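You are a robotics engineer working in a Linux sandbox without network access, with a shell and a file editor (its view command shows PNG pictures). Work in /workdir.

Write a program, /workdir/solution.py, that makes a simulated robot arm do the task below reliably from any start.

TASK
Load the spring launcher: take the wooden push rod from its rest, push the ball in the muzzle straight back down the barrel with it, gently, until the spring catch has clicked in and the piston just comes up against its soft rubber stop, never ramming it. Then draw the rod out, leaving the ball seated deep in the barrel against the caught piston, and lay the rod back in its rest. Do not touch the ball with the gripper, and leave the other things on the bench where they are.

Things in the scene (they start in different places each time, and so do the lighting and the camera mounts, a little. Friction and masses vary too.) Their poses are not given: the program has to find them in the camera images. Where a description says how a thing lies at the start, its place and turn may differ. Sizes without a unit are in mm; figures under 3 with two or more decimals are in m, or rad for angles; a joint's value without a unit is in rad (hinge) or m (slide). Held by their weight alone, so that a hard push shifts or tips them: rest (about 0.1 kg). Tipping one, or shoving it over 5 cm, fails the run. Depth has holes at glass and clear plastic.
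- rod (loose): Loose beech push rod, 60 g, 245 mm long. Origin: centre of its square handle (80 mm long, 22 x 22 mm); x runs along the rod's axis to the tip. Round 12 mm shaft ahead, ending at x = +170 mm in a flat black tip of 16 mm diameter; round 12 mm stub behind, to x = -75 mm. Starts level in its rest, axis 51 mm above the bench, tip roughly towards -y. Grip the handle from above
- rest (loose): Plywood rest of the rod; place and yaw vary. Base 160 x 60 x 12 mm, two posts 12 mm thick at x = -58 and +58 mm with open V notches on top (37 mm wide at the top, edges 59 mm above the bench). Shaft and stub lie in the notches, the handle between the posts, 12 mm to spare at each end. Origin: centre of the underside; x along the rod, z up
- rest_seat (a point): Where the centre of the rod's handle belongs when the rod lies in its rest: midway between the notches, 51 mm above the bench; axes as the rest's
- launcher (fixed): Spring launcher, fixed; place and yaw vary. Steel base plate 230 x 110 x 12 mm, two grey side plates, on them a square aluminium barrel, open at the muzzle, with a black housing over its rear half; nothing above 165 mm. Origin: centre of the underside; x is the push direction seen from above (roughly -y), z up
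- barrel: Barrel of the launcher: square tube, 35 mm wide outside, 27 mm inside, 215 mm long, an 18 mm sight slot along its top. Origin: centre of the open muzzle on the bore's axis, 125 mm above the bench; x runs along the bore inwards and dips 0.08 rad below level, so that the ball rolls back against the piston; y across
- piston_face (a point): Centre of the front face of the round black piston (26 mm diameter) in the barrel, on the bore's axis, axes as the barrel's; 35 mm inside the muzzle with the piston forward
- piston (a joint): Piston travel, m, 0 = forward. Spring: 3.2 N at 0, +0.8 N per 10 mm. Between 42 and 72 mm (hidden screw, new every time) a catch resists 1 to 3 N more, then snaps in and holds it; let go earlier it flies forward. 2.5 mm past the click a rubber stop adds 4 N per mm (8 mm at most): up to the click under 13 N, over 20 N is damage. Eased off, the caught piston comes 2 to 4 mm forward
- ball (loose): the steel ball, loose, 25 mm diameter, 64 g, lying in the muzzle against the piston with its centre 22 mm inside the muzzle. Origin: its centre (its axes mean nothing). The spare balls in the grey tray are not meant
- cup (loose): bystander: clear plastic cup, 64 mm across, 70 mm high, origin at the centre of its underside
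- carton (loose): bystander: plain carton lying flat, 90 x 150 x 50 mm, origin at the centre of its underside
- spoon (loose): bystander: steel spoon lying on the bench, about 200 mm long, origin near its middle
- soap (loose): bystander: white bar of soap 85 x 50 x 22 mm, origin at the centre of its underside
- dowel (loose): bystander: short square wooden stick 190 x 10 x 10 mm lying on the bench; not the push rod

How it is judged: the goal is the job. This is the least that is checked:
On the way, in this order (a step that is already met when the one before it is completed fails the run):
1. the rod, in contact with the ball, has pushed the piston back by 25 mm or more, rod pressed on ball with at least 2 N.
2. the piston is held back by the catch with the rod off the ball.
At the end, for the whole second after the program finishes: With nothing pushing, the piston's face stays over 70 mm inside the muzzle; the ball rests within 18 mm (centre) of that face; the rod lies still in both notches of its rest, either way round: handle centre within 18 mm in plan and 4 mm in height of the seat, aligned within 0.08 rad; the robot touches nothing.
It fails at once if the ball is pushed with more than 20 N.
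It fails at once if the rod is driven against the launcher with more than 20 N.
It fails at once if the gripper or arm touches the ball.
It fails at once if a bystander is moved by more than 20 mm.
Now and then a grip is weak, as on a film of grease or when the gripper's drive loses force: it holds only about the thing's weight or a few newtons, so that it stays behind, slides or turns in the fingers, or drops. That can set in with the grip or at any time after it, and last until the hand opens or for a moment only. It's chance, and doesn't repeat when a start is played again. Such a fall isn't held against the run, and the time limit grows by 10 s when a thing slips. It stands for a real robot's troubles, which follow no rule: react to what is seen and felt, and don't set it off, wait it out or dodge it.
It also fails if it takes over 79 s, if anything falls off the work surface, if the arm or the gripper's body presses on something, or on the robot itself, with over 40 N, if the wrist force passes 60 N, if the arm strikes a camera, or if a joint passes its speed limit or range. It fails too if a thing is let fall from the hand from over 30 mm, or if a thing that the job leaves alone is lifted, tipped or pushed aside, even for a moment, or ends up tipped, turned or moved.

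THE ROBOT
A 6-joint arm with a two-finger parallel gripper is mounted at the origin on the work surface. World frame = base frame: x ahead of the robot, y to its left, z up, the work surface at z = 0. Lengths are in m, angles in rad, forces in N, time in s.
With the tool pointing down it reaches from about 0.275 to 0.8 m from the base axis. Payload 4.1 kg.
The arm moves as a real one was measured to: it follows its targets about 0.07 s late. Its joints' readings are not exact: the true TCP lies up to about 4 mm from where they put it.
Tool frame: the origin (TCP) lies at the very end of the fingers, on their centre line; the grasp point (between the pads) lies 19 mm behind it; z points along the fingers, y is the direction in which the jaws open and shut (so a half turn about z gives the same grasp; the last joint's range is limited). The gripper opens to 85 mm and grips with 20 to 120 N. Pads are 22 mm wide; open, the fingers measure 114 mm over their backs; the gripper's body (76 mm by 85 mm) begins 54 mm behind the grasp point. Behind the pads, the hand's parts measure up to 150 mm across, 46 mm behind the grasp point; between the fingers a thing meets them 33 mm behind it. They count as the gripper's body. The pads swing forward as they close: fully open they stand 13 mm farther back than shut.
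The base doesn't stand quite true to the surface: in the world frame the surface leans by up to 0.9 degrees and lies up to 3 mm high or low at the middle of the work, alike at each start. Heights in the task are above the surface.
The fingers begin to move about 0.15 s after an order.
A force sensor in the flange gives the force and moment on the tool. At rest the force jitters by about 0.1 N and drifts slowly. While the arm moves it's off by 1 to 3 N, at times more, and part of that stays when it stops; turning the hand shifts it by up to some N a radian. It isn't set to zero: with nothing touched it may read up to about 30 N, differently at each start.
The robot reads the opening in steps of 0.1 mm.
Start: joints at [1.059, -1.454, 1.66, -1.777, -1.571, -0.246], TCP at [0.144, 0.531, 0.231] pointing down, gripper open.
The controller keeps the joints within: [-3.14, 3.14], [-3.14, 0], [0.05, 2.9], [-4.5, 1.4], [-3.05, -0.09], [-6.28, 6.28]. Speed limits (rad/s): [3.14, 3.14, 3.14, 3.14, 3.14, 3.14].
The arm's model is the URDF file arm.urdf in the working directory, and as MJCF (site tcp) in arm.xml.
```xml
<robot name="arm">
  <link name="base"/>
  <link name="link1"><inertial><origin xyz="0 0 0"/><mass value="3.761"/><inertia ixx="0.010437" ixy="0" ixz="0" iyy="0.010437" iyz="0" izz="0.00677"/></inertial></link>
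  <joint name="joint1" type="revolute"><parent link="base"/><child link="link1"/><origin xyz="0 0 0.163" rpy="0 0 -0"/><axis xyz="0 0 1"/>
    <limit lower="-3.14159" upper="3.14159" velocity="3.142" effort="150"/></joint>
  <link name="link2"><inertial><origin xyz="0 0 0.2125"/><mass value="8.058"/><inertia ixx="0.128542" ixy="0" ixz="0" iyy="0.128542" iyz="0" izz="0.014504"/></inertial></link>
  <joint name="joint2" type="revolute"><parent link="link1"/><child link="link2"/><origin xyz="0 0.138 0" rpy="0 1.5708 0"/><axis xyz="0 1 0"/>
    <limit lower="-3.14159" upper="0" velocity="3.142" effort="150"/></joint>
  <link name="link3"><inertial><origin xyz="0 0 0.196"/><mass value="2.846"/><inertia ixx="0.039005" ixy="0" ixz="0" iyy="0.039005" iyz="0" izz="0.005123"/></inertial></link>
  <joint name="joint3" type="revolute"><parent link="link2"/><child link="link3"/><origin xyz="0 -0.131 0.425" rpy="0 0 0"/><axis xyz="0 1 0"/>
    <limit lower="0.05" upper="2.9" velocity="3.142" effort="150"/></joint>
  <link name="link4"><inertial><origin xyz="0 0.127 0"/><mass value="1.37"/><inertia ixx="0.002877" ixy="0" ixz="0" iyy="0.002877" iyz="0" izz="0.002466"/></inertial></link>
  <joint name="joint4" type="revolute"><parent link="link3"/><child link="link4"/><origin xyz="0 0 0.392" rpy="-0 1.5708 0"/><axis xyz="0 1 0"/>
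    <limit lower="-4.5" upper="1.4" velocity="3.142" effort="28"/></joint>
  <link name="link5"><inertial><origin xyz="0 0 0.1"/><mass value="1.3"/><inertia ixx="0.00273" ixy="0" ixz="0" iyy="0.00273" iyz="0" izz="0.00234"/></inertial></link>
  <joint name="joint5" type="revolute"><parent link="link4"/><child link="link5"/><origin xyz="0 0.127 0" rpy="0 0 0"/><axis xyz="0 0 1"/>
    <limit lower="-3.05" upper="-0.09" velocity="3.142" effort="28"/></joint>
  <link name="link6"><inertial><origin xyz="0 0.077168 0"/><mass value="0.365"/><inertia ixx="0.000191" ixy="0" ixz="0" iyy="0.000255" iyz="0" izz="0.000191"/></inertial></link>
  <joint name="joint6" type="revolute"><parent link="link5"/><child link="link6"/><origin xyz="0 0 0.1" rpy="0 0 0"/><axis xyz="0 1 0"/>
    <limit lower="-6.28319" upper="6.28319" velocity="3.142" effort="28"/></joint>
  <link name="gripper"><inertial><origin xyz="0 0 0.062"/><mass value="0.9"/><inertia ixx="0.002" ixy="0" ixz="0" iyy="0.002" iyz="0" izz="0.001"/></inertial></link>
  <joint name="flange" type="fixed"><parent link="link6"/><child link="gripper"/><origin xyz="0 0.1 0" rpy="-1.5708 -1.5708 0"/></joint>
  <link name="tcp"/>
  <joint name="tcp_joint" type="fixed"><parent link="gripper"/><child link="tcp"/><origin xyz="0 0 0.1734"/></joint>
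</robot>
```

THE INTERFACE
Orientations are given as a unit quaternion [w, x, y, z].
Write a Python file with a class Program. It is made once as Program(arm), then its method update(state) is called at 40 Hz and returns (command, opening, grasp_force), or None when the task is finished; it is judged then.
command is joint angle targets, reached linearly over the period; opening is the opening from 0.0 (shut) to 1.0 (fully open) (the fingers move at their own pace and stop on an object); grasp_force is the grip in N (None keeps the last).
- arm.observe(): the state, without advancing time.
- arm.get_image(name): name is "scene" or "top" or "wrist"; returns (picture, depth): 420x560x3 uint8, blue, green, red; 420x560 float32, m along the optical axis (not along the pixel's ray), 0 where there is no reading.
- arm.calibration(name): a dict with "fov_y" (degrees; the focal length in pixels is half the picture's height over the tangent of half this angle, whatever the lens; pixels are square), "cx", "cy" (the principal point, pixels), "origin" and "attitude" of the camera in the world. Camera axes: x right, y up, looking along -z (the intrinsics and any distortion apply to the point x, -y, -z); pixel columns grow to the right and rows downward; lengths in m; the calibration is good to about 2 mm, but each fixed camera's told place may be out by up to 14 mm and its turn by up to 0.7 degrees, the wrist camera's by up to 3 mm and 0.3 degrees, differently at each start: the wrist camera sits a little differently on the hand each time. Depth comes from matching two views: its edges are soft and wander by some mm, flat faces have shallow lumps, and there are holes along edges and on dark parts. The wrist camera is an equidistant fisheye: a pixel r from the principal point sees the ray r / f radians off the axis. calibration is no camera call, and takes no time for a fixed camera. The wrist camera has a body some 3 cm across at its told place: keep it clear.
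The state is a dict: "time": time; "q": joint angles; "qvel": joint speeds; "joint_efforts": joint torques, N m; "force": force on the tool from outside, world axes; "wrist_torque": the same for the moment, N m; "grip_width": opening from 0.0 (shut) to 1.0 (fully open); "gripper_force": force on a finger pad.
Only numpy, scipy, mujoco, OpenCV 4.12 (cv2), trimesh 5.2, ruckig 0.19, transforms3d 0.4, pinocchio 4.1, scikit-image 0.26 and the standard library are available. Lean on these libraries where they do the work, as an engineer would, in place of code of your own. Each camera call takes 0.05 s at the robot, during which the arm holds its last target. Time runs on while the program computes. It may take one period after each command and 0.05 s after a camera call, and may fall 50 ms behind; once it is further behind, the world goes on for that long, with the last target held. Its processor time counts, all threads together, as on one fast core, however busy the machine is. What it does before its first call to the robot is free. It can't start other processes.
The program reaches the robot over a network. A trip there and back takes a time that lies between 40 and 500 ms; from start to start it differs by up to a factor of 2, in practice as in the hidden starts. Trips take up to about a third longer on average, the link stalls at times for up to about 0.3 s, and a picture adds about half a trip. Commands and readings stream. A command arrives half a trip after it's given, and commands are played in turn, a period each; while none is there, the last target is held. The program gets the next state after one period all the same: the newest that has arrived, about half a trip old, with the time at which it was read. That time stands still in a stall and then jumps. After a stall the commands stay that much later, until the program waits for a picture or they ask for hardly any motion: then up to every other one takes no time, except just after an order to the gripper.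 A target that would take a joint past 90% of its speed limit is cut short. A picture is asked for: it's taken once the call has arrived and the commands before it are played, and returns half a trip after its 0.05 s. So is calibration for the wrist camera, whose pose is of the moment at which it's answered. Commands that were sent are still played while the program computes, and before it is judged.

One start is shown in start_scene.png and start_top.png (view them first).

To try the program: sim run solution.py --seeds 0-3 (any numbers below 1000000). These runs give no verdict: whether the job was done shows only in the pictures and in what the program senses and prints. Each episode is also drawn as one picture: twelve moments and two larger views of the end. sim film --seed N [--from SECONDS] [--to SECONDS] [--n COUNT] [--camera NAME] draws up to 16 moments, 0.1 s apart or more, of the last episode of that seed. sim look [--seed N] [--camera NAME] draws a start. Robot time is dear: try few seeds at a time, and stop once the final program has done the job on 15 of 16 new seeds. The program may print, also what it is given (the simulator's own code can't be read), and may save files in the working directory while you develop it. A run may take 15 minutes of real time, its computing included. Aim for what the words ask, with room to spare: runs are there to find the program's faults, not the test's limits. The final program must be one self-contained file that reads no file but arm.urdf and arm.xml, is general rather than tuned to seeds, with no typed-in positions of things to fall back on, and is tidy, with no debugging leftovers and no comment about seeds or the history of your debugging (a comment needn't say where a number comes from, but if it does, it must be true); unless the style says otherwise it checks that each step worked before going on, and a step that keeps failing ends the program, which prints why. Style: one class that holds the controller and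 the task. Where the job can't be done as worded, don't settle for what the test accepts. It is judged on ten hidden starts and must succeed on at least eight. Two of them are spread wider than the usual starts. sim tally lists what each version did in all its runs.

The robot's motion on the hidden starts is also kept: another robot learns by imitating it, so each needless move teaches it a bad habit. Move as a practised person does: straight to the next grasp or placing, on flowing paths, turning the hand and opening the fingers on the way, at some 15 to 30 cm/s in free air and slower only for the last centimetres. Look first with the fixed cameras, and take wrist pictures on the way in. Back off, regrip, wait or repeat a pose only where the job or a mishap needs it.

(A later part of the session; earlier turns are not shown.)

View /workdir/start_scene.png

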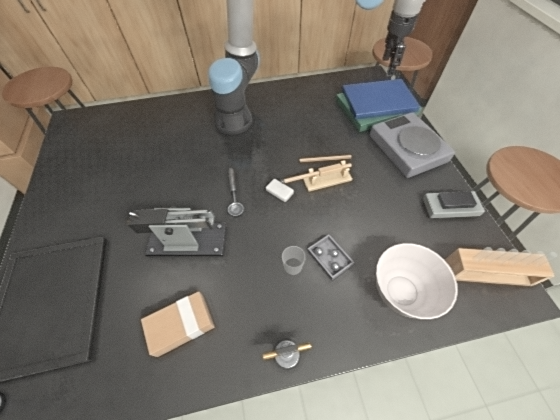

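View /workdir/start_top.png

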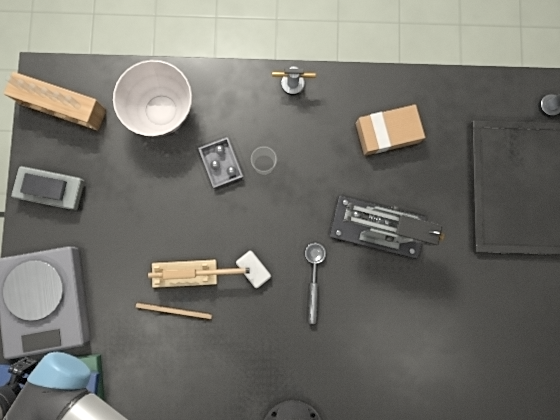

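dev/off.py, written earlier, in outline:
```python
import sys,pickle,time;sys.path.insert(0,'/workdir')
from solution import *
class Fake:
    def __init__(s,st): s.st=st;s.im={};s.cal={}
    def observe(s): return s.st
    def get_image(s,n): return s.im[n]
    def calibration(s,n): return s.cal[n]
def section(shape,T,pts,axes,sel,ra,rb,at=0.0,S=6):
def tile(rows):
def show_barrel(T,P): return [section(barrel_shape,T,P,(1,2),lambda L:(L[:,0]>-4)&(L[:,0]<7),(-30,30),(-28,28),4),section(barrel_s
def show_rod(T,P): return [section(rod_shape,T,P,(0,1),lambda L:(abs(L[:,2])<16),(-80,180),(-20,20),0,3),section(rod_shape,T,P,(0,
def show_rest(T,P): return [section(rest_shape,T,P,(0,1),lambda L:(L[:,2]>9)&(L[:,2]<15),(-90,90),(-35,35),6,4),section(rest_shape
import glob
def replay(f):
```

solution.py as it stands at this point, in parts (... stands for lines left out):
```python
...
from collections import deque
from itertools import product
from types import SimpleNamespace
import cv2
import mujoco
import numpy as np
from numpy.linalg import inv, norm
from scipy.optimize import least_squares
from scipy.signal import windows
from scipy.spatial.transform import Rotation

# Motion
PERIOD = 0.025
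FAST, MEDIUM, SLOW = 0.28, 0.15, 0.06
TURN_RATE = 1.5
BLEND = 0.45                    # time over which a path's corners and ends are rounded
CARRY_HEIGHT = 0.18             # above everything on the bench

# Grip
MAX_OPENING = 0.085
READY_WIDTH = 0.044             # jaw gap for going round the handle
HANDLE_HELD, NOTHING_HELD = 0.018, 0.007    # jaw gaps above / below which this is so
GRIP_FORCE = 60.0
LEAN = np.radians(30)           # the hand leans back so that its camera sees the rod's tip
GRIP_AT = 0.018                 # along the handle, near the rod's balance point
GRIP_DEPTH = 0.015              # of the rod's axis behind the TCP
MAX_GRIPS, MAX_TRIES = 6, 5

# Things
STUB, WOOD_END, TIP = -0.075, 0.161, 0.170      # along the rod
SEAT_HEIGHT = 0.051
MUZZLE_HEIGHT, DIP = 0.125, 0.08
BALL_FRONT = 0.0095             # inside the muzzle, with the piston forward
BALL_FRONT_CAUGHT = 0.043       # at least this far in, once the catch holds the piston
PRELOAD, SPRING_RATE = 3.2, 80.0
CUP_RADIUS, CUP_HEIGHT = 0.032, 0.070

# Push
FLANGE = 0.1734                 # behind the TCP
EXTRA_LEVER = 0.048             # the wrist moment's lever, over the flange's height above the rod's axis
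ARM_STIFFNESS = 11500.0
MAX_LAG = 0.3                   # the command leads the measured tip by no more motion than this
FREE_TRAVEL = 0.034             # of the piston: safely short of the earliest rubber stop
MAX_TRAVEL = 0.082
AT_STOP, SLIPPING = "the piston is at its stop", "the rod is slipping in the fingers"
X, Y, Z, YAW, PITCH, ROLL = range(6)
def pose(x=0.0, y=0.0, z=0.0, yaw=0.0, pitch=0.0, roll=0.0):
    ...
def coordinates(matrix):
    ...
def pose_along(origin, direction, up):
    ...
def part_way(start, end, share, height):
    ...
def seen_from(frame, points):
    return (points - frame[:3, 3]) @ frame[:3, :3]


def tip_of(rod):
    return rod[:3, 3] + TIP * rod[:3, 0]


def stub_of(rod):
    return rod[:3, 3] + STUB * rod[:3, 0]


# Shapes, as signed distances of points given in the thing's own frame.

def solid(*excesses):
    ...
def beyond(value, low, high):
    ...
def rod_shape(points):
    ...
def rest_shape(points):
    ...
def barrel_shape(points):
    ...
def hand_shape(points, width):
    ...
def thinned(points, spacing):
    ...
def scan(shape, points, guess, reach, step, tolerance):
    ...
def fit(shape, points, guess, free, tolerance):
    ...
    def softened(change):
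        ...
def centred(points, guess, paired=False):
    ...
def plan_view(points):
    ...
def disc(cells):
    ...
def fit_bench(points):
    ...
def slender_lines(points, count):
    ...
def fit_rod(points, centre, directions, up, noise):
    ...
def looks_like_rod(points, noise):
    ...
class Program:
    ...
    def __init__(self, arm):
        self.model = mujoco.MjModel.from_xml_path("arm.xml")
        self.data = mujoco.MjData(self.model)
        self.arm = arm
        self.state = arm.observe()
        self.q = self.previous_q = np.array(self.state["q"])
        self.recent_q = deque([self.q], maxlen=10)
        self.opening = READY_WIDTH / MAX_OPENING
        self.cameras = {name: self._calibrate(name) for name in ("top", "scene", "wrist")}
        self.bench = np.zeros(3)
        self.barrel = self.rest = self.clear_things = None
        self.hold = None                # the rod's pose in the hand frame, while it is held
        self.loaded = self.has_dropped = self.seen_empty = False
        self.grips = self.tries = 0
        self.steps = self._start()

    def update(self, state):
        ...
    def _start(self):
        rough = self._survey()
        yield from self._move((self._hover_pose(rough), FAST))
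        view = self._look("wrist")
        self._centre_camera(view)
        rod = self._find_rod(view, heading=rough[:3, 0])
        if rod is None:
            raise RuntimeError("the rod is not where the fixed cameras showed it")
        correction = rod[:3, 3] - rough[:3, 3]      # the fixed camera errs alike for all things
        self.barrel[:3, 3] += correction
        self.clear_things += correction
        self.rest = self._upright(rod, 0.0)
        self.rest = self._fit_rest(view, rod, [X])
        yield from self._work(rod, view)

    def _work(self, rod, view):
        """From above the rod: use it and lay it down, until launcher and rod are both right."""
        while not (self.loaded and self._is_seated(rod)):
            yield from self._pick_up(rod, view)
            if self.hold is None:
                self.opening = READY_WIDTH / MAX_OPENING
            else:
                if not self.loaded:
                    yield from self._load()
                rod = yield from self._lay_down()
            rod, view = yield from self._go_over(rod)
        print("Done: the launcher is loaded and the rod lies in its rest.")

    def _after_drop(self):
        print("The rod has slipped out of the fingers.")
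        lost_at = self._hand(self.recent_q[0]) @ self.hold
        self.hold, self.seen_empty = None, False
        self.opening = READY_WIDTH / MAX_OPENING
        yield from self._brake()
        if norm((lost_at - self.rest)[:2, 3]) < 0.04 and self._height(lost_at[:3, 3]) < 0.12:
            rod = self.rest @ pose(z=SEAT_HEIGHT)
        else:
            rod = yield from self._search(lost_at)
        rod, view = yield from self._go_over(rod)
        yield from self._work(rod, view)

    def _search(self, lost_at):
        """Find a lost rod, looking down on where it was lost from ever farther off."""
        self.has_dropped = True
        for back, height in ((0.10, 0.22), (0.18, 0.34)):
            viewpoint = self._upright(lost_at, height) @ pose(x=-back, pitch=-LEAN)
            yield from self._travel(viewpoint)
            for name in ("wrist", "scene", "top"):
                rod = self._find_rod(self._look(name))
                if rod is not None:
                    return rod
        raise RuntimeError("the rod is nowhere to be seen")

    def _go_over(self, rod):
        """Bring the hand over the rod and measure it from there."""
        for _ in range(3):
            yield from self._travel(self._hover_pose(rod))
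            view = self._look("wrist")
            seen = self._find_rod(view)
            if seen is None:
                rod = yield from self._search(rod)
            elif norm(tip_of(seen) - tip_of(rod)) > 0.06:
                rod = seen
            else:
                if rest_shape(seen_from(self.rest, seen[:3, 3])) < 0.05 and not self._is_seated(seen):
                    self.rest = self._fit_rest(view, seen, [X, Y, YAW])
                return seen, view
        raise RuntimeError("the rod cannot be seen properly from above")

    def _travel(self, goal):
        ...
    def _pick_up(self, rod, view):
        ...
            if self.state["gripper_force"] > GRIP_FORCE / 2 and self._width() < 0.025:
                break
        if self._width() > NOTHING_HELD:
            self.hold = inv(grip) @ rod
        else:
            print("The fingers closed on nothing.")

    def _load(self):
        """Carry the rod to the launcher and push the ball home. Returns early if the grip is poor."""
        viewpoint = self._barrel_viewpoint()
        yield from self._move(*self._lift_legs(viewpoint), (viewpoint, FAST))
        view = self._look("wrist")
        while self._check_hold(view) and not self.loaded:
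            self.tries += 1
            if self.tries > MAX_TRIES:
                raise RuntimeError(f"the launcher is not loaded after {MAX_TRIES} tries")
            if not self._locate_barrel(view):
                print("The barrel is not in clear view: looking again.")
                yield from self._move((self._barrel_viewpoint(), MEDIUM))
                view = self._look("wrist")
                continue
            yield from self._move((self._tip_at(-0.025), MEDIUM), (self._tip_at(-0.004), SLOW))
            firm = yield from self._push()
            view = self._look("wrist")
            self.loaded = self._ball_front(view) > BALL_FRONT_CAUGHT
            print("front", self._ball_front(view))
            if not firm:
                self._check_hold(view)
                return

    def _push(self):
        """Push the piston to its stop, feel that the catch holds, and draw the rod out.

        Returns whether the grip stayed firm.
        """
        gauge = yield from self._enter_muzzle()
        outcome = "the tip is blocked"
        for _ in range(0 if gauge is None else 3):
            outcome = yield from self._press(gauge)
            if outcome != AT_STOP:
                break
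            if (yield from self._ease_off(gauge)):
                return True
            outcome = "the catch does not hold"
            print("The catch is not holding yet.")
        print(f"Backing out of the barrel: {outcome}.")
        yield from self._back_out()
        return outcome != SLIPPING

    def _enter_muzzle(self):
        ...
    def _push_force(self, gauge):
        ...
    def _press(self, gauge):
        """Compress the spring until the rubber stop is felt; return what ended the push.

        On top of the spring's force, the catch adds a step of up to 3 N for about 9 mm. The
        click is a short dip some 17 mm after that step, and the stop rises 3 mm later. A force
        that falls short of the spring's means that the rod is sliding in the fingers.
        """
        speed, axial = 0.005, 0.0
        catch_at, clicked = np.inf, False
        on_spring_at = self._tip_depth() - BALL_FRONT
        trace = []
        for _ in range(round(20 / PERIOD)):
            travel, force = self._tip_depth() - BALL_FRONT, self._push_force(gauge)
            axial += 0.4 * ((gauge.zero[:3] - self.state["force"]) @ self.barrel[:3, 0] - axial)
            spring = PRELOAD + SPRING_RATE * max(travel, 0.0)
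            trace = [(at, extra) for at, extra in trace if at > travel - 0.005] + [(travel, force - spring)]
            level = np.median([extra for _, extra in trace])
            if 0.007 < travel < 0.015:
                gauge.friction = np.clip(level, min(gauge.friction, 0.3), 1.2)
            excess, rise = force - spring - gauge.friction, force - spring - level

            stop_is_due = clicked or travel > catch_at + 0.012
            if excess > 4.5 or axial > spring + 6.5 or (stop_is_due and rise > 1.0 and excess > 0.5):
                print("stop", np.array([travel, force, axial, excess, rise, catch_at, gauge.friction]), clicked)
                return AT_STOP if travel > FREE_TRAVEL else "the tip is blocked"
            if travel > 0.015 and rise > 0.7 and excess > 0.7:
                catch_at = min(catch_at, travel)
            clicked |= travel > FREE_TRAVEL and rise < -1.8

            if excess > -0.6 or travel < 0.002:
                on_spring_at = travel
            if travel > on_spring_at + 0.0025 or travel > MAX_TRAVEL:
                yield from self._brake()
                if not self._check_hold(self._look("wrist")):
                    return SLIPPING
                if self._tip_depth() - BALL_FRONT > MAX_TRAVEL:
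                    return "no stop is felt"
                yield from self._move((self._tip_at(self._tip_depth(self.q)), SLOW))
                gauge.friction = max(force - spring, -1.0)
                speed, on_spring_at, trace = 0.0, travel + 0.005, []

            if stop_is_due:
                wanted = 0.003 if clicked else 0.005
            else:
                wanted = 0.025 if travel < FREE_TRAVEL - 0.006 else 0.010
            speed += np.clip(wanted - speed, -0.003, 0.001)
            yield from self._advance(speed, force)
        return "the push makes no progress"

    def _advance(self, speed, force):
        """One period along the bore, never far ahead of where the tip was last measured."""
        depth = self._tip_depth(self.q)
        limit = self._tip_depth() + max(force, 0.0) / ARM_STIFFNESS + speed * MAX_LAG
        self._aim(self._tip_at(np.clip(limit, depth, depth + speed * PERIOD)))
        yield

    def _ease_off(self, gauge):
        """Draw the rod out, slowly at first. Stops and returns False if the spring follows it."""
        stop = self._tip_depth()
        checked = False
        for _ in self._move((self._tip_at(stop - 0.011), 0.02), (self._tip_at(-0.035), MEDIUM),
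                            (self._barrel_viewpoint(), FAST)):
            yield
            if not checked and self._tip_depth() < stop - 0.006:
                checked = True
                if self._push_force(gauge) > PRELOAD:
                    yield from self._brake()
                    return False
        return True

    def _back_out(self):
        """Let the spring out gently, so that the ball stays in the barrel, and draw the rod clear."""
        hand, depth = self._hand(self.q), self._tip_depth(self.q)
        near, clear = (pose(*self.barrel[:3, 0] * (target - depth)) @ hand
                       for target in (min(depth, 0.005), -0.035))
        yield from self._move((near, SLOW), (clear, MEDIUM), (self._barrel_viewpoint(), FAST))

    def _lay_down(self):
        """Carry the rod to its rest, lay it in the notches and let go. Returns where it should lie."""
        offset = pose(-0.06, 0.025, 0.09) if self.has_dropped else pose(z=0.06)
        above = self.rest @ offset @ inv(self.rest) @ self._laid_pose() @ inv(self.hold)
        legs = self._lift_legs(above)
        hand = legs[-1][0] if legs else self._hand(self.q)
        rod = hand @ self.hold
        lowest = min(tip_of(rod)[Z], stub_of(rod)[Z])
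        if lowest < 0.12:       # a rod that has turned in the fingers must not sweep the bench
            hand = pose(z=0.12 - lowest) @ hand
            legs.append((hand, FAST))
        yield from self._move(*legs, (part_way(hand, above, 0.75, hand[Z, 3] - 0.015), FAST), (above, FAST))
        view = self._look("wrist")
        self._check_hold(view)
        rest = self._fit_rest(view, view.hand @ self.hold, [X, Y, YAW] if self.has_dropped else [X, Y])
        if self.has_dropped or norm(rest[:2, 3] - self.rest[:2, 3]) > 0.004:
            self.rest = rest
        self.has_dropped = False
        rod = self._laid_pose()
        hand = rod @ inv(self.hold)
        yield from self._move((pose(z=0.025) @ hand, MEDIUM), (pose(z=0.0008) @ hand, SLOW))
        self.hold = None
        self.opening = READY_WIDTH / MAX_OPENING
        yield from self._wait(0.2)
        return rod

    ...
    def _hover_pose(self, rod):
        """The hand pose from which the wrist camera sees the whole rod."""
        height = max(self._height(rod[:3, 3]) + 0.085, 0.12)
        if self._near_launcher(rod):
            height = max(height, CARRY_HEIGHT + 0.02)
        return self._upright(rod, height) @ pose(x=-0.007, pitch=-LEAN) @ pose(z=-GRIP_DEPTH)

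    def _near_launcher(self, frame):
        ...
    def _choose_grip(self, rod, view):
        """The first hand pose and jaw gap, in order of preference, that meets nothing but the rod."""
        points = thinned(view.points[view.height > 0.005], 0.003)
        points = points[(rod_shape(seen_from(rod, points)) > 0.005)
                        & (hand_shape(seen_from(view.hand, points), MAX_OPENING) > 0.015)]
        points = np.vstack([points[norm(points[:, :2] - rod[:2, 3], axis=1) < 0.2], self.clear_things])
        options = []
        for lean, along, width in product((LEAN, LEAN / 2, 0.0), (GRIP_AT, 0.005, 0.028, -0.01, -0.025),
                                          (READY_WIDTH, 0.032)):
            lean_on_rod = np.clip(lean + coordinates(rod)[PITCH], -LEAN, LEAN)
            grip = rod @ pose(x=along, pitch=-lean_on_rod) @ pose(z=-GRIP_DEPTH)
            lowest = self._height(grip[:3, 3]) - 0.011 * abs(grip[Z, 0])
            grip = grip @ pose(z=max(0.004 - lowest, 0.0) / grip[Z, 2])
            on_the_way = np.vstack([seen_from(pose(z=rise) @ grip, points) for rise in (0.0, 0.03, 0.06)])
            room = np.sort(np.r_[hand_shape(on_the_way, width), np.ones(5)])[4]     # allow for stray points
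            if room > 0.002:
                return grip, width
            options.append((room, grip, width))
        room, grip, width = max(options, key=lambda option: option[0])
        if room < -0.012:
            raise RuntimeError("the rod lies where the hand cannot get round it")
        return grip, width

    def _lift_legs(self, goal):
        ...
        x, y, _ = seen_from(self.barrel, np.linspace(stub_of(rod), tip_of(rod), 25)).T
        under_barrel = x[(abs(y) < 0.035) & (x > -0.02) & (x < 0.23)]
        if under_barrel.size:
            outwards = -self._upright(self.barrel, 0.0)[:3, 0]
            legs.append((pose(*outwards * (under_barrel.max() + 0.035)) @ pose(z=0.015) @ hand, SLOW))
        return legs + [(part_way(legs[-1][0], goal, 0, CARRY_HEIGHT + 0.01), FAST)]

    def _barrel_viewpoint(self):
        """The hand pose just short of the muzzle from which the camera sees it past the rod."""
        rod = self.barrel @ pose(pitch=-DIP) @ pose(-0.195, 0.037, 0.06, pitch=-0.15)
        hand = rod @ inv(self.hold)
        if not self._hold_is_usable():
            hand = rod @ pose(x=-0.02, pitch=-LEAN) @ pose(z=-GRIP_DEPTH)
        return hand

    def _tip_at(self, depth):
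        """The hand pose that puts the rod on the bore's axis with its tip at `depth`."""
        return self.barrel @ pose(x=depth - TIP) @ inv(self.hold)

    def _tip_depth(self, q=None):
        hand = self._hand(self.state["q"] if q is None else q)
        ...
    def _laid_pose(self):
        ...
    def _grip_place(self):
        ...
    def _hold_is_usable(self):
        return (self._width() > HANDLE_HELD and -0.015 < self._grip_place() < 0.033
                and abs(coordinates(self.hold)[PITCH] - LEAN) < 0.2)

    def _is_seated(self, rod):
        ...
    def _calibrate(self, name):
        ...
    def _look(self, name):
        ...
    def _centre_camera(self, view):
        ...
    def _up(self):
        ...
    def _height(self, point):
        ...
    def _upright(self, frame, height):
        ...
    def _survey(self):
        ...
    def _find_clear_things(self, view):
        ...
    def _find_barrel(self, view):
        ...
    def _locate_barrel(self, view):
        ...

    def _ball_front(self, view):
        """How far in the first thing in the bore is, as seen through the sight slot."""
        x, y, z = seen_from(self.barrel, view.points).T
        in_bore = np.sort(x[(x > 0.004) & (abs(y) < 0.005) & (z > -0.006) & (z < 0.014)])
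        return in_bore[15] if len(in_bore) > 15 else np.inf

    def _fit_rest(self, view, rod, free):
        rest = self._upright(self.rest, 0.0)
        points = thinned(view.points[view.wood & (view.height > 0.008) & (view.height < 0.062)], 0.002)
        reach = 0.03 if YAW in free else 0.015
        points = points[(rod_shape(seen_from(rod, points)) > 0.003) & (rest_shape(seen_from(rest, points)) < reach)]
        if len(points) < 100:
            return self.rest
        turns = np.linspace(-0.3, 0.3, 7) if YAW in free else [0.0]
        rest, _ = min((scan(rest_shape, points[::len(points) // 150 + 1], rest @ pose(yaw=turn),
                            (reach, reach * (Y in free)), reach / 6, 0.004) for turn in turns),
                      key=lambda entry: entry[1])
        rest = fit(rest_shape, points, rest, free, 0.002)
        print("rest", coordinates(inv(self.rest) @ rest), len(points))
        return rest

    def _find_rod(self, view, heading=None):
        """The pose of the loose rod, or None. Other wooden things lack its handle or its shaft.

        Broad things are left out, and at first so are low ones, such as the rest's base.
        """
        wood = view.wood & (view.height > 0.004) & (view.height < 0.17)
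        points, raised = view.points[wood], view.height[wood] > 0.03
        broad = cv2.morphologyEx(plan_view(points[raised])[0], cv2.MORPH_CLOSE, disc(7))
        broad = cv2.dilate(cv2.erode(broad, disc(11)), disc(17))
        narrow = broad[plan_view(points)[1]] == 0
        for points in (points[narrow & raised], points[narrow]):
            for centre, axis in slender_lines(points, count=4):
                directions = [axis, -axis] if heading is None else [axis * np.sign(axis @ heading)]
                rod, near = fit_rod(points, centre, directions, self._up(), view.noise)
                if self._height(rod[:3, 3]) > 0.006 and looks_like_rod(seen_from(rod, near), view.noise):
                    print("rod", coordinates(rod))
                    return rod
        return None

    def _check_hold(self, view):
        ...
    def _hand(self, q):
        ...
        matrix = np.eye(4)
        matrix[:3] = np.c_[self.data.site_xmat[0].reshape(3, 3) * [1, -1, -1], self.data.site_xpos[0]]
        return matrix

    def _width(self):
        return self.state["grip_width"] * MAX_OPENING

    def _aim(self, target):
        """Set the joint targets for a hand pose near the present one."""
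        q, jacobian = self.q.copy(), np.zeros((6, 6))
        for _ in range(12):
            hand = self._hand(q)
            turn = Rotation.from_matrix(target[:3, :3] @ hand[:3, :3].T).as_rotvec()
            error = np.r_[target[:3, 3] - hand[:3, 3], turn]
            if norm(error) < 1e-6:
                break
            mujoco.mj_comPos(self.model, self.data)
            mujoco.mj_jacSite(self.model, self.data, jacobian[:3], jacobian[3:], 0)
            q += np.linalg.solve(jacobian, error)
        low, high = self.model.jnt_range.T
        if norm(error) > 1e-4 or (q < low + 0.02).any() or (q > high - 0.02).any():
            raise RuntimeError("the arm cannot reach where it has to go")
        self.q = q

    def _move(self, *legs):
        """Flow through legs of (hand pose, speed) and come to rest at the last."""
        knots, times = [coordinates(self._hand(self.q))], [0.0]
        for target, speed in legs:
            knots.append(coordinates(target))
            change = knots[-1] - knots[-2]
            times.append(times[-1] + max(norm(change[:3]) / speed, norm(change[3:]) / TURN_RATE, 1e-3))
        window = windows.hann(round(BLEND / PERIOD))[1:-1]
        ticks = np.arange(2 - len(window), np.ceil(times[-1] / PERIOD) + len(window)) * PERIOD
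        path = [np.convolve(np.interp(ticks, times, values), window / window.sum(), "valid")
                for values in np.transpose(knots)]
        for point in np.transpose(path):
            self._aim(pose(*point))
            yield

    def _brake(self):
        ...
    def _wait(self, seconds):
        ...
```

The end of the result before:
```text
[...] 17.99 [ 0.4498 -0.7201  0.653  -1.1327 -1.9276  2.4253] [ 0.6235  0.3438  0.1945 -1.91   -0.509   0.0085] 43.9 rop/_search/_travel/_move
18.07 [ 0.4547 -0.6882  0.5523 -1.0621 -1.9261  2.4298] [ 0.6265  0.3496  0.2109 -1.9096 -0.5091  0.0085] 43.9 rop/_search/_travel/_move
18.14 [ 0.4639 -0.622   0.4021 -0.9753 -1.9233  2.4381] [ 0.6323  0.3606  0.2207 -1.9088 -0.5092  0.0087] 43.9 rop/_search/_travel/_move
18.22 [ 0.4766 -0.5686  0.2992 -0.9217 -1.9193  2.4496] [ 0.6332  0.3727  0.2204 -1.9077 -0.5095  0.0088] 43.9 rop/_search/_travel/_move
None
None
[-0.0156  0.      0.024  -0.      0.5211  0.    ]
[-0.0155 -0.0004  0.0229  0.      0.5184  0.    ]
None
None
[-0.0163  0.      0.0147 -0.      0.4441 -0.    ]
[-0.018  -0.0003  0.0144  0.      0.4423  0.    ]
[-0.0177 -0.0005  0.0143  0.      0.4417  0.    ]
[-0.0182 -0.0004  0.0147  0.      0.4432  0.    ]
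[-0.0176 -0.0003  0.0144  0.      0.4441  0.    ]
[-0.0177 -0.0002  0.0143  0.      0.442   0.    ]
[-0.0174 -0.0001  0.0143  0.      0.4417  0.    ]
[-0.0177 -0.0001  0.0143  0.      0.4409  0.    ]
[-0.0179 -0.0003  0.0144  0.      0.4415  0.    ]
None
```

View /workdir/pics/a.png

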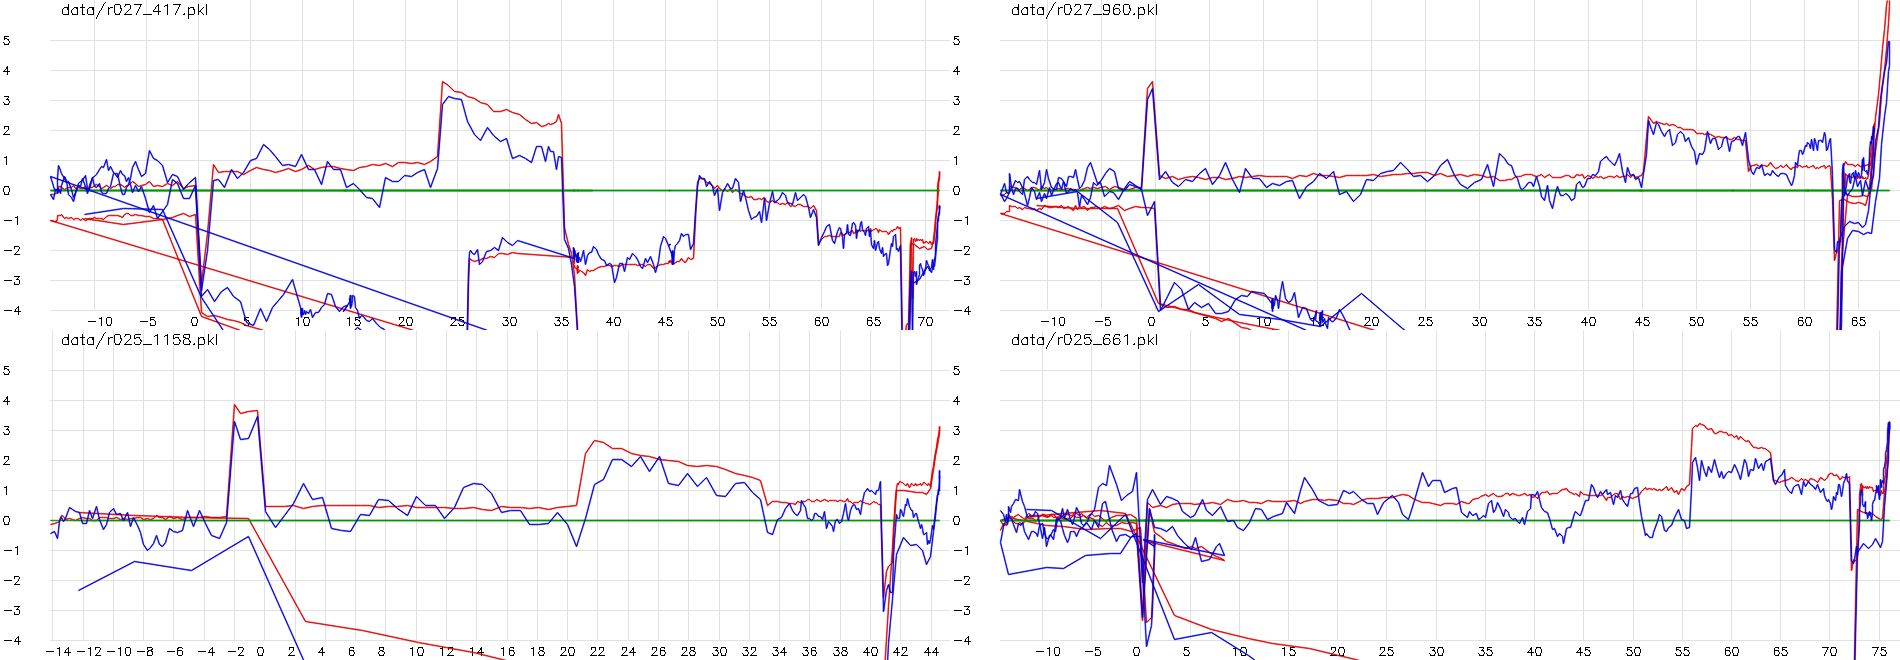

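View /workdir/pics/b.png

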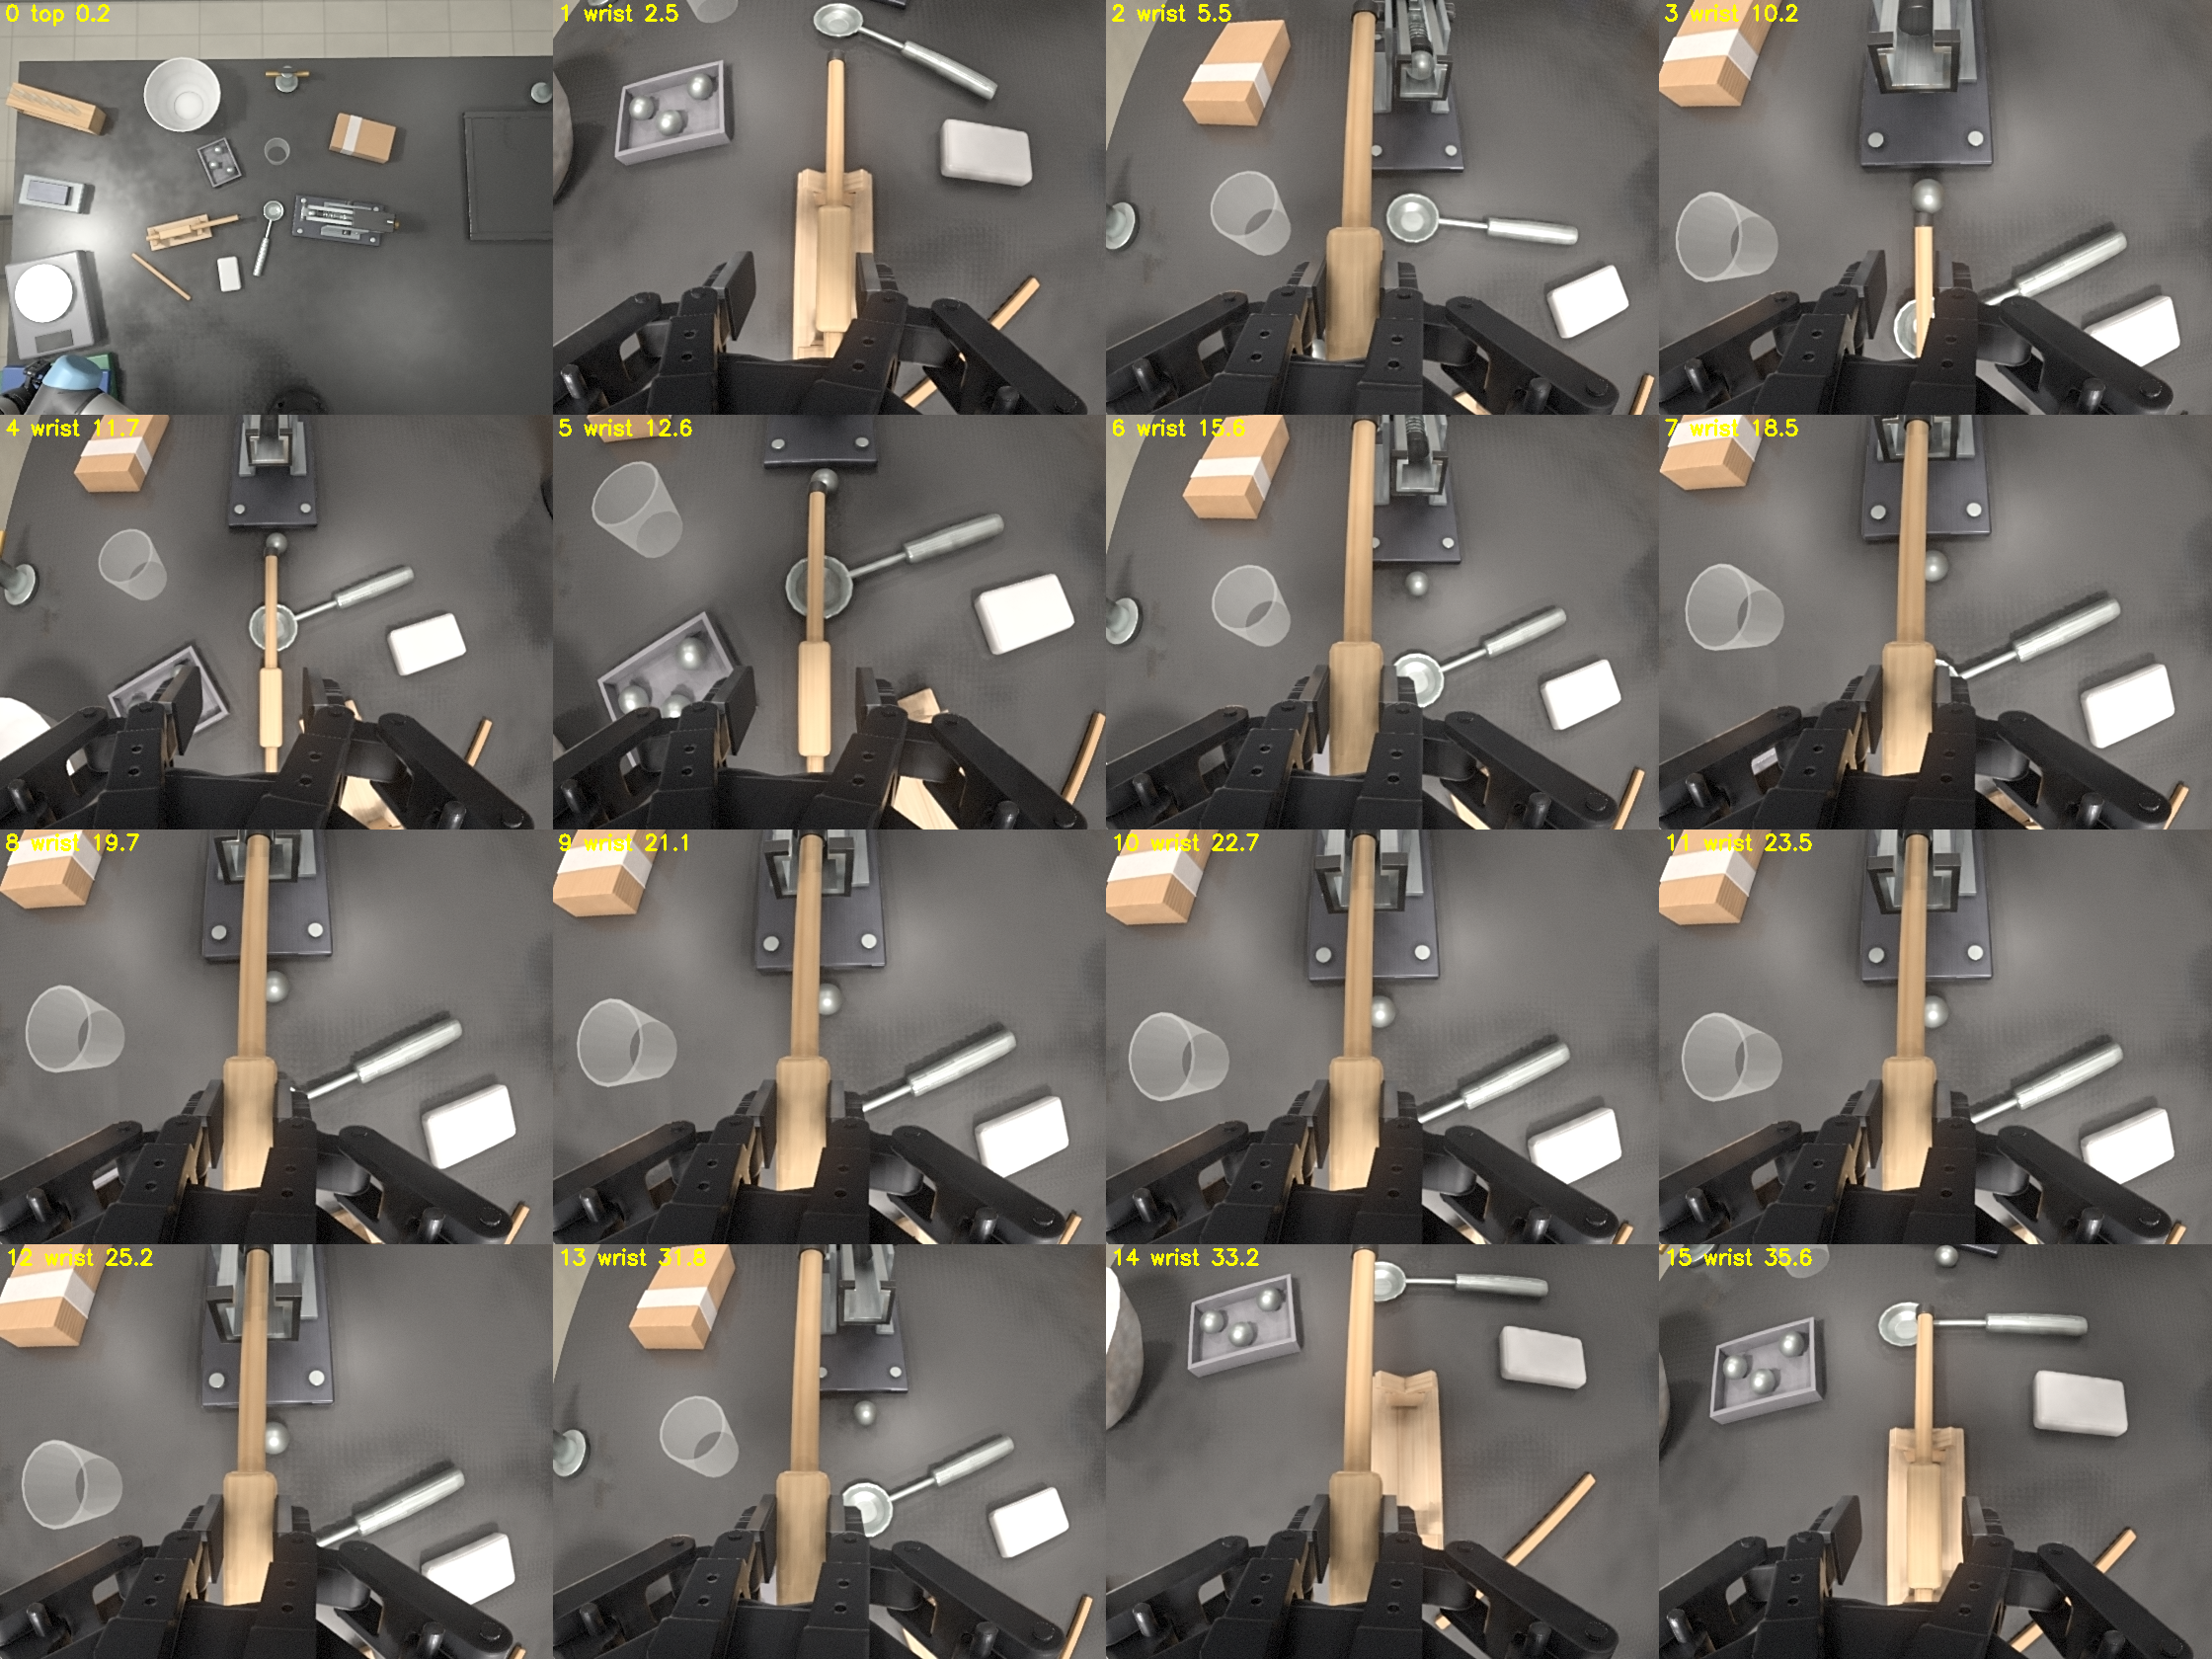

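```bash
cd /workdir; python3 - <<'E'
exec(open('/workdir/dev/ed.py').read())
rep("TURN_RATE = 1.5\n","TURN_RATE = 1.5                 # of the hand and of each joint\nEASY_ELBOW = 0.65               # a straighter elbow is too near the end of the arm's reach\n")
rep("LEAN = np.radians(30)           # the hand leans back so that its camera sees the rod's tip","LEANS = np.radians([30, 20, 10, 0])     # the hand leans back, as reach allows, so that its camera sees ahead")
rep("BALL_FRONT_CAUGHT = 0.043       # at least this far in, once the catch holds the piston","BALL_MISSING = 0.026            # a bore empty this far in shows the piston, not the ball\nBALL_CAUGHT = 0.043             # the ball's front is at least this far in once the catch holds")
rep("self.loaded = self.has_dropped = self.seen_empty = False","self.lean = LEANS[0]\n        self.loaded = self.ball_lost = self.has_dropped = self.seen_empty = False")
rep("        rough = self._survey()\n","        rough = self._survey()\n        self.lean = self._choose_lean(rough)\n")
rep('''        self.rest = self._fit_rest(view, rod, [X])
''','''        self._locate_rest(view, rod, [X])
''')
rep('''        while not (self.loaded and self._is_seated(rod)):
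''','''        while not ((self.loaded or self.ball_lost) and self._is_seated(rod)):
''')
rep('''                if not self.loaded:
                    yield from self._load()''','''                if not (self.loaded or self.ball_lost):
                    yield from self._load()''')
rep('''        print("Done: the''','''        if self.ball_lost:
            raise RuntimeError("the ball has left the barrel, and the gripper may not touch it")
        print("Done: the''')
rep("< 0.04 and self._height(lost_at[:3, 3]) < 0.12:","< 0.06 and self._height(lost_at[:3, 3]) < 0.15:")
rep('''        for back, height in ((0.10, 0.22), (0.18, 0.34)):
            viewpoint = self._upright(lost_at, height) @ pose(x=-back, pitch=-LEAN)
            yield from self._travel(viewpoint)
''','''        for back, height in ((0.2, 0.22), (0.35, 0.32)):
            above = self._upright(lost_at, height)
            yield from self._travel(self._first_in_reach(above @ pose(x=-back * lean, pitch=-lean) for lean in LEANS))
''')
rep('''                    self.rest = self._fit_rest(view, seen, [X, Y, YAW])''','''                    self._locate_rest(view, seen, [X, Y, YAW])''')
between("    def _load(self):","    def _push(self)",'''    def _load(self):
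        """Carry the rod to the launcher and push the ball home. Returns early if the grip is poor."""
        legs = self._viewpoint_legs()
        yield from self._move(*self._lift_legs(legs[-1][0]), legs[-1])
        firm = True
        while True:
            view = self._look("wrist")
            firm &= self._check_hold(view)
            in_view = self._locate_barrel(view)
            if in_view:
                front = self._ball_front(view)
                print("front", front)
                self.loaded, self.ball_lost = front > BALL_CAUGHT, BALL_MISSING < front <= BALL_CAUGHT
            if self.loaded or self.ball_lost or not firm:
                return
            self.tries += 1
            if self.tries > MAX_TRIES:
                raise RuntimeError(f"the launcher is not loaded after {MAX_TRIES} tries")
            legs = self._viewpoint_legs()
            if in_view:
                yield from self._move(*legs[:-1], (self._tip_at(-0.025), MEDIUM), (self._tip_at(-0.004), SLOW))
                firm = yield from self._push()
            else:
                print("The barrel is not in clear view: looking again.")
                yield from self._move(legs[-1])

''')
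rep('''(self._tip_at(-0.035), MEDIUM),
                            (self._barrel_viewpoint(), FAST)):''','''(self._tip_at(-0.035), MEDIUM),
                            *self._viewpoint_legs()):''')
rep("(clear, MEDIUM), (self._barrel_viewpoint(), FAST))","(clear, MEDIUM), *self._viewpoint_legs())")
between("    def _barrel_viewpoint(self):","    def _tip_at(",'''    def _viewpoint_legs(self):
        """From just outside the muzzle, the way to where the camera sees the barrel past the rod."""
        held = min(coordinates(self.hold)[PITCH], LEANS[0])
        leans = [lean for lean in LEANS if lean > held - 0.1]
        viewpoint = self._first_in_reach(self._viewpoint(lean) for lean in leans)
        overlap = seen_from(self.barrel, tip_of(viewpoint @ self.hold))[X] + 0.025
        if overlap < 0.015:
            return [(viewpoint, FAST)]
        return [(pose(*-overlap * self.barrel[:3, 0] * [1, 1, 0]) @ viewpoint, FAST), (viewpoint, FAST)]

    def _viewpoint(self, lean):
        """The hand pose, above and beside the bore, whose picture ends 90 mm along the barrel."""
        hand = pose(y=0.037, z=0.05, pitch=-lean - 0.15)
        camera = hand @ self.cameras["wrist"].pose
        ray = camera[:3, :3] @ self.cameras["wrist"].rays[0, 280]
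        reach = camera[X, 3] + ray[X] / ray[Z] * (0.011 - camera[Z, 3])
        return self.barrel @ pose(pitch=-DIP) @ pose(x=0.09 - reach) @ hand

''')
rep('''        return self._upright(rod, height) @ pose(x=-0.007, pitch=-LEAN) @ pose(z=-GRIP_DEPTH)
''','''        above = self._upright(rod, height)
        return self._first_in_reach(gripping(above, -0.007, lean) for lean in LEANS[LEANS <= self.lean])

    def _choose_lean(self, rod):
        """The greatest lean with which the arm reaches easily both over the rest and to the muzzle."""
        over_rest, at_muzzle = pose(z=0.1) @ rod, self.barrel @ pose(x=-0.035 - TIP)
        for lean in LEANS:
            hands = gripping(over_rest, 0.0, lean), gripping(at_muzzle, GRIP_AT, lean), self._viewpoint(lean)
            if all(self._elbow(hand) > EASY_ELBOW for hand in hands):
                break
        return lean

    def _first_in_reach(self, hands):
        """The first of some hand poses that the arm reaches easily, or else the last."""
        for hand in hands:
            if self._elbow(hand) > EASY_ELBOW - 0.1:
                break
        return hand
''')
rep('''def stub_of(rod):''','''def gripping(rod, along, lean):
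    """The hand pose that grips the rod `along` its handle, leaning back from the tip."""
    return rod @ pose(x=along, pitch=-lean) @ pose(z=-GRIP_DEPTH)


def stub_of(rod):''')
between("        for lean, along, width in product(","            lowest =",'''        for lean, along, width in product(LEANS[LEANS <= self.lean], (GRIP_AT, 0.005, 0.028, -0.01, -0.025),
                                          (READY_WIDTH, 0.032)):
            grip = gripping(rod, along, np.clip(lean + coordinates(rod)[PITCH], -LEANS[0], LEANS[0]))
            if lean > 0 and self._elbow(part_way(grip, grip, 0, CARRY_HEIGHT)) < EASY_ELBOW / 2:
                continue
''')
rep("and abs(coordinates(self.hold)[PITCH] - LEAN) < 0.2)","and -0.1 < coordinates(self.hold)[PITCH] < self.lean + 0.12)")
between("        rest = self._fit_rest(view, view.hand","        self.has_dropped = False",'''        if not self.seen_empty:
            self._locate_rest(view, view.hand @ self.hold, [X, Y, YAW] if self.has_dropped else [X, Y])
''')
between("    def _fit_rest(","    def _find_rod(",'''    def _locate_rest(self, view, rod, free):
        """Measure the `free` coordinates of the rest, and take them over if it has clearly moved."""
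        rest = self._upright(self.rest, 0.0)
        reach, turns, enough = (0.03, np.linspace(-0.3, 0.3, 7), 800) if YAW in free else (0.015, [0.0], 150)
        points = thinned(view.points[view.wood & (view.height > 0.008) & (view.height < 0.062)], 0.002)
        points = points[(rod_shape(seen_from(rod, points)) > 0.003) & (rest_shape(seen_from(rest, points)) < reach)]
        if len(points) < enough:
            return
        rest, _ = min((scan(rest_shape, points[::len(points) // 150], rest @ pose(yaw=turn),
                            (reach, reach * (Y in free)), reach / 6, 0.004) for turn in turns),
                      key=lambda entry: entry[1])
        rest = fit(rest_shape, points, rest, free, 0.002)
        x, y, _, yaw, _, _ = coordinates(inv(self.rest) @ rest)
        print("rest", coordinates(inv(self.rest) @ rest), len(points))
        if np.hypot(x, y) > 0.003 or abs(yaw) > 0.04:
            self.rest = rest

''')
between("    def _aim(self, target):","        window =",'''    def _solve(self, target, q):
        """Joint angles for a hand pose, found from `q`; None if it is out of reach."""
        q, jacobian = q.copy(), np.zeros((6, 6))
        low, high = self.model.jnt_range.T
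        for _ in range(30):
            hand = self._hand(q)
            turn = Rotation.from_matrix(target[:3, :3] @ hand[:3, :3].T).as_rotvec()
            error = np.r_[target[:3, 3] - hand[:3, 3], turn]
            if norm(error) < 1e-6:
                return q
            mujoco.mj_comPos(self.model, self.data)
            mujoco.mj_jacSite(self.model, self.data, jacobian[:3], jacobian[3:], 0)
            step = np.linalg.solve(jacobian, error)
            q = np.clip(q + step / max(abs(step).max() / 0.4, 1.0), low + 0.05, high - 0.05)
        return None

    def _elbow(self, target):
        """How far the elbow is bent at a hand pose: 0 if that is out of reach."""
        q = self._solve(target, self.q)
        return 0.0 if q is None else q[2]

    def _reach(self, target, q):
        q = self._solve(target, q)
        if q is None:
            raise RuntimeError("the arm cannot reach where it has to go")
        return q

    def _move(self, *legs):
        """Flow through legs of (hand pose, speed) and come to rest at the last."""
        knots, times, q = [coordinates(self._hand(self.q))], [0.0], self.q
        for target, speed in legs:
            knots.append(coordinates(target))
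            change = knots[-1] - knots[-2]
            q, last_q = self._reach(target, q), q
            turn = max(norm(change[3:]), abs(q - last_q)[:5].max())
            times.append(times[-1] + max(norm(change[:3]) / speed, turn / TURN_RATE, 1e-3))
''')
rep("self._aim(pose(*point))","self.q = self._reach(pose(*point), self.q)")
rep("self._aim(self._tip_at(np.clip(limit, depth, depth + speed * PERIOD)))","self.q = self._reach(self._tip_at(np.clip(limit, depth, depth + speed * PERIOD)), self.q)")
rep('''        speed, axial = 0.005, 0.0
''','''        speed, axial, doubts = 0.005, 0.0, 0
''')
rep('''                if self._tip_depth() - BALL_FRONT > MAX_TRAVEL:
                    return "no stop is felt"
''','''                doubts += 1
                if doubts > 2 or self._tip_depth() - BALL_FRONT > MAX_TRAVEL:
                    return "the force is not that of the spring and its stop"
''')
save()
E
cat > dev/t7.py <<'E'
from off import *
d,p,view=replay('data/r027_417.pkl')
for i in (2,6,13):
    v=view(i);print(p._locate_barrel(v),p._ball_front(v))
view(2);print(coordinates(inv(p.barrel@pose(pitch=-DIP))@p._hand(p.q)))
for l in LEANS: print(coordinates(inv(p.barrel@pose(pitch=-DIP))@p._viewpoint(l)))
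import io,contextlib
for f in sorted(glob.glob('data/r*')):
    d,p,view=replay(f);q=np.array([l[1]['q'] for l in d['log']]);p.q=q[0];p.barrel=d['log'][0][1]['barrel'];rod=[l[1]['rest'] for l in d['log'] if l[1]['rest'] is not None][0]@pose(z=.051)
    t=time.process_time();l=p._choose_lean(rod);print(f,q[:,2].min().round(2),np.degrees(l).round(),round(time.process_time()-t,3))
print('wide');
for x,y,yaw in [(.68,.45,-2.1),(.65,.42,-1.9),(.3,.15,-1.0),(.3,.5,-2.1),(.7,.3,-1.)]:
    r=pose(x,y,.051,yaw);l=p._choose_lean(r);print(x,y,yaw,np.degrees(l).round(),p._elbow(gripping(pose(z=.1)@r,0,l)))
r=pose(.45,.3,.051,-1.57)
for x,y,yaw in [(.76,.03,-1.95),(.72,0,-1.9),(.8,-.1,-1.57),(.42,-.1,-1.2),(.42,-.25,-2.)]:
    p.barrel=pose(x,y,.125,yaw,.08);l=p._choose_lean(r);print(x,y,yaw,np.degrees(l).round(),p._elbow(gripping(p.barrel@pose(x=-.205),.018,l)),p._elbow(p._viewpoint(l)))
E
python3 dev/t7.py
```

```text
barrel [-0.0055 -0.0026 -0.001   0.0052  0.      0.    ] 0.12447755018132223 228 278
True 0.011616730871704093
barrel [ 0.0002  0.0002 -0.0004 -0.0093  0.      0.    ] 0.12453768863647233 143 177
True 0.034043527418626575
barrel [ 0.0004  0.0001 -0.0004 -0.003   0.     -0.    ] 0.12461153524707452 147 169
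True 0.07556478756557132
[-0.1679  0.037   0.0509  0.     -0.6711 -0.    ]
[-0.1751  0.037   0.05   -0.     -0.6736  0.    ]
[-0.1143  0.037   0.05   -0.     -0.4991  0.    ]
[-0.0775  0.037   0.05   -0.     -0.3245  0.    ]
[-0.0532  0.037   0.05    0.     -0.15   -0.    ]
data/r012_203.pkl 1.41 30.0 0.015
data/r012_59.pkl 1.16 30.0 0.015
data/r012_704.pkl 1.46 30.0 0.014
data/r015_1784.pkl 1.16 30.0 0.003
data/r015_312.pkl 0.74 30.0 0.003
data/r015_417.pkl 1.48 30.0 0.015
data/r015_742.pkl 1.58 30.0 0.014
data/r019_43.pkl 0.81 30.0 0.003
data/r019_759.pkl 1.51 30.0 0.014
data/r021_759.pkl 0.18 30.0 0.014
data/r022_519.pkl 0.46 20.0 0.017
data/r023_759.pkl 1.46 30.0 0.002
data/r024_519.pkl 0.4 20.0 0.017
data/r025_1158.pkl 0.63 30.0 0.014
data/r025_661.pkl 1.52 30.0 0.003
data/r027_307.pkl 0.23 20.0 0.017
data/r027_417.pkl 1.34 30.0 0.015
data/r027_960.pkl 1.12 30.0 0.014
wide
0.68 0.45 -2.1 0.0 0.8395834603835254
0.65 0.42 -1.9 10.0 0.8519910365088331
0.3 0.15 -1.0 30.0 2.3933577831989843
0.3 0.5 -2.1 30.0 1.237330278974973
0.7 0.3 -1.0 30.0 1.2168415735008695
0.76 0.03 -1.95 0.0 0.7060986215915726 0.6060047416570281
0.72 0 -1.9 10.0 0.8691284523188202 0.7208683001295931
0.8 -0.1 -1.57 0.0 0.930991629852551 0.6192271514763568
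0.42 -0.1 -1.2 30.0 2.375005043702857 2.2402608949788445
0.42 -0.25 -2.0 30.0 1.8837378478646647 1.6792425001218552
```

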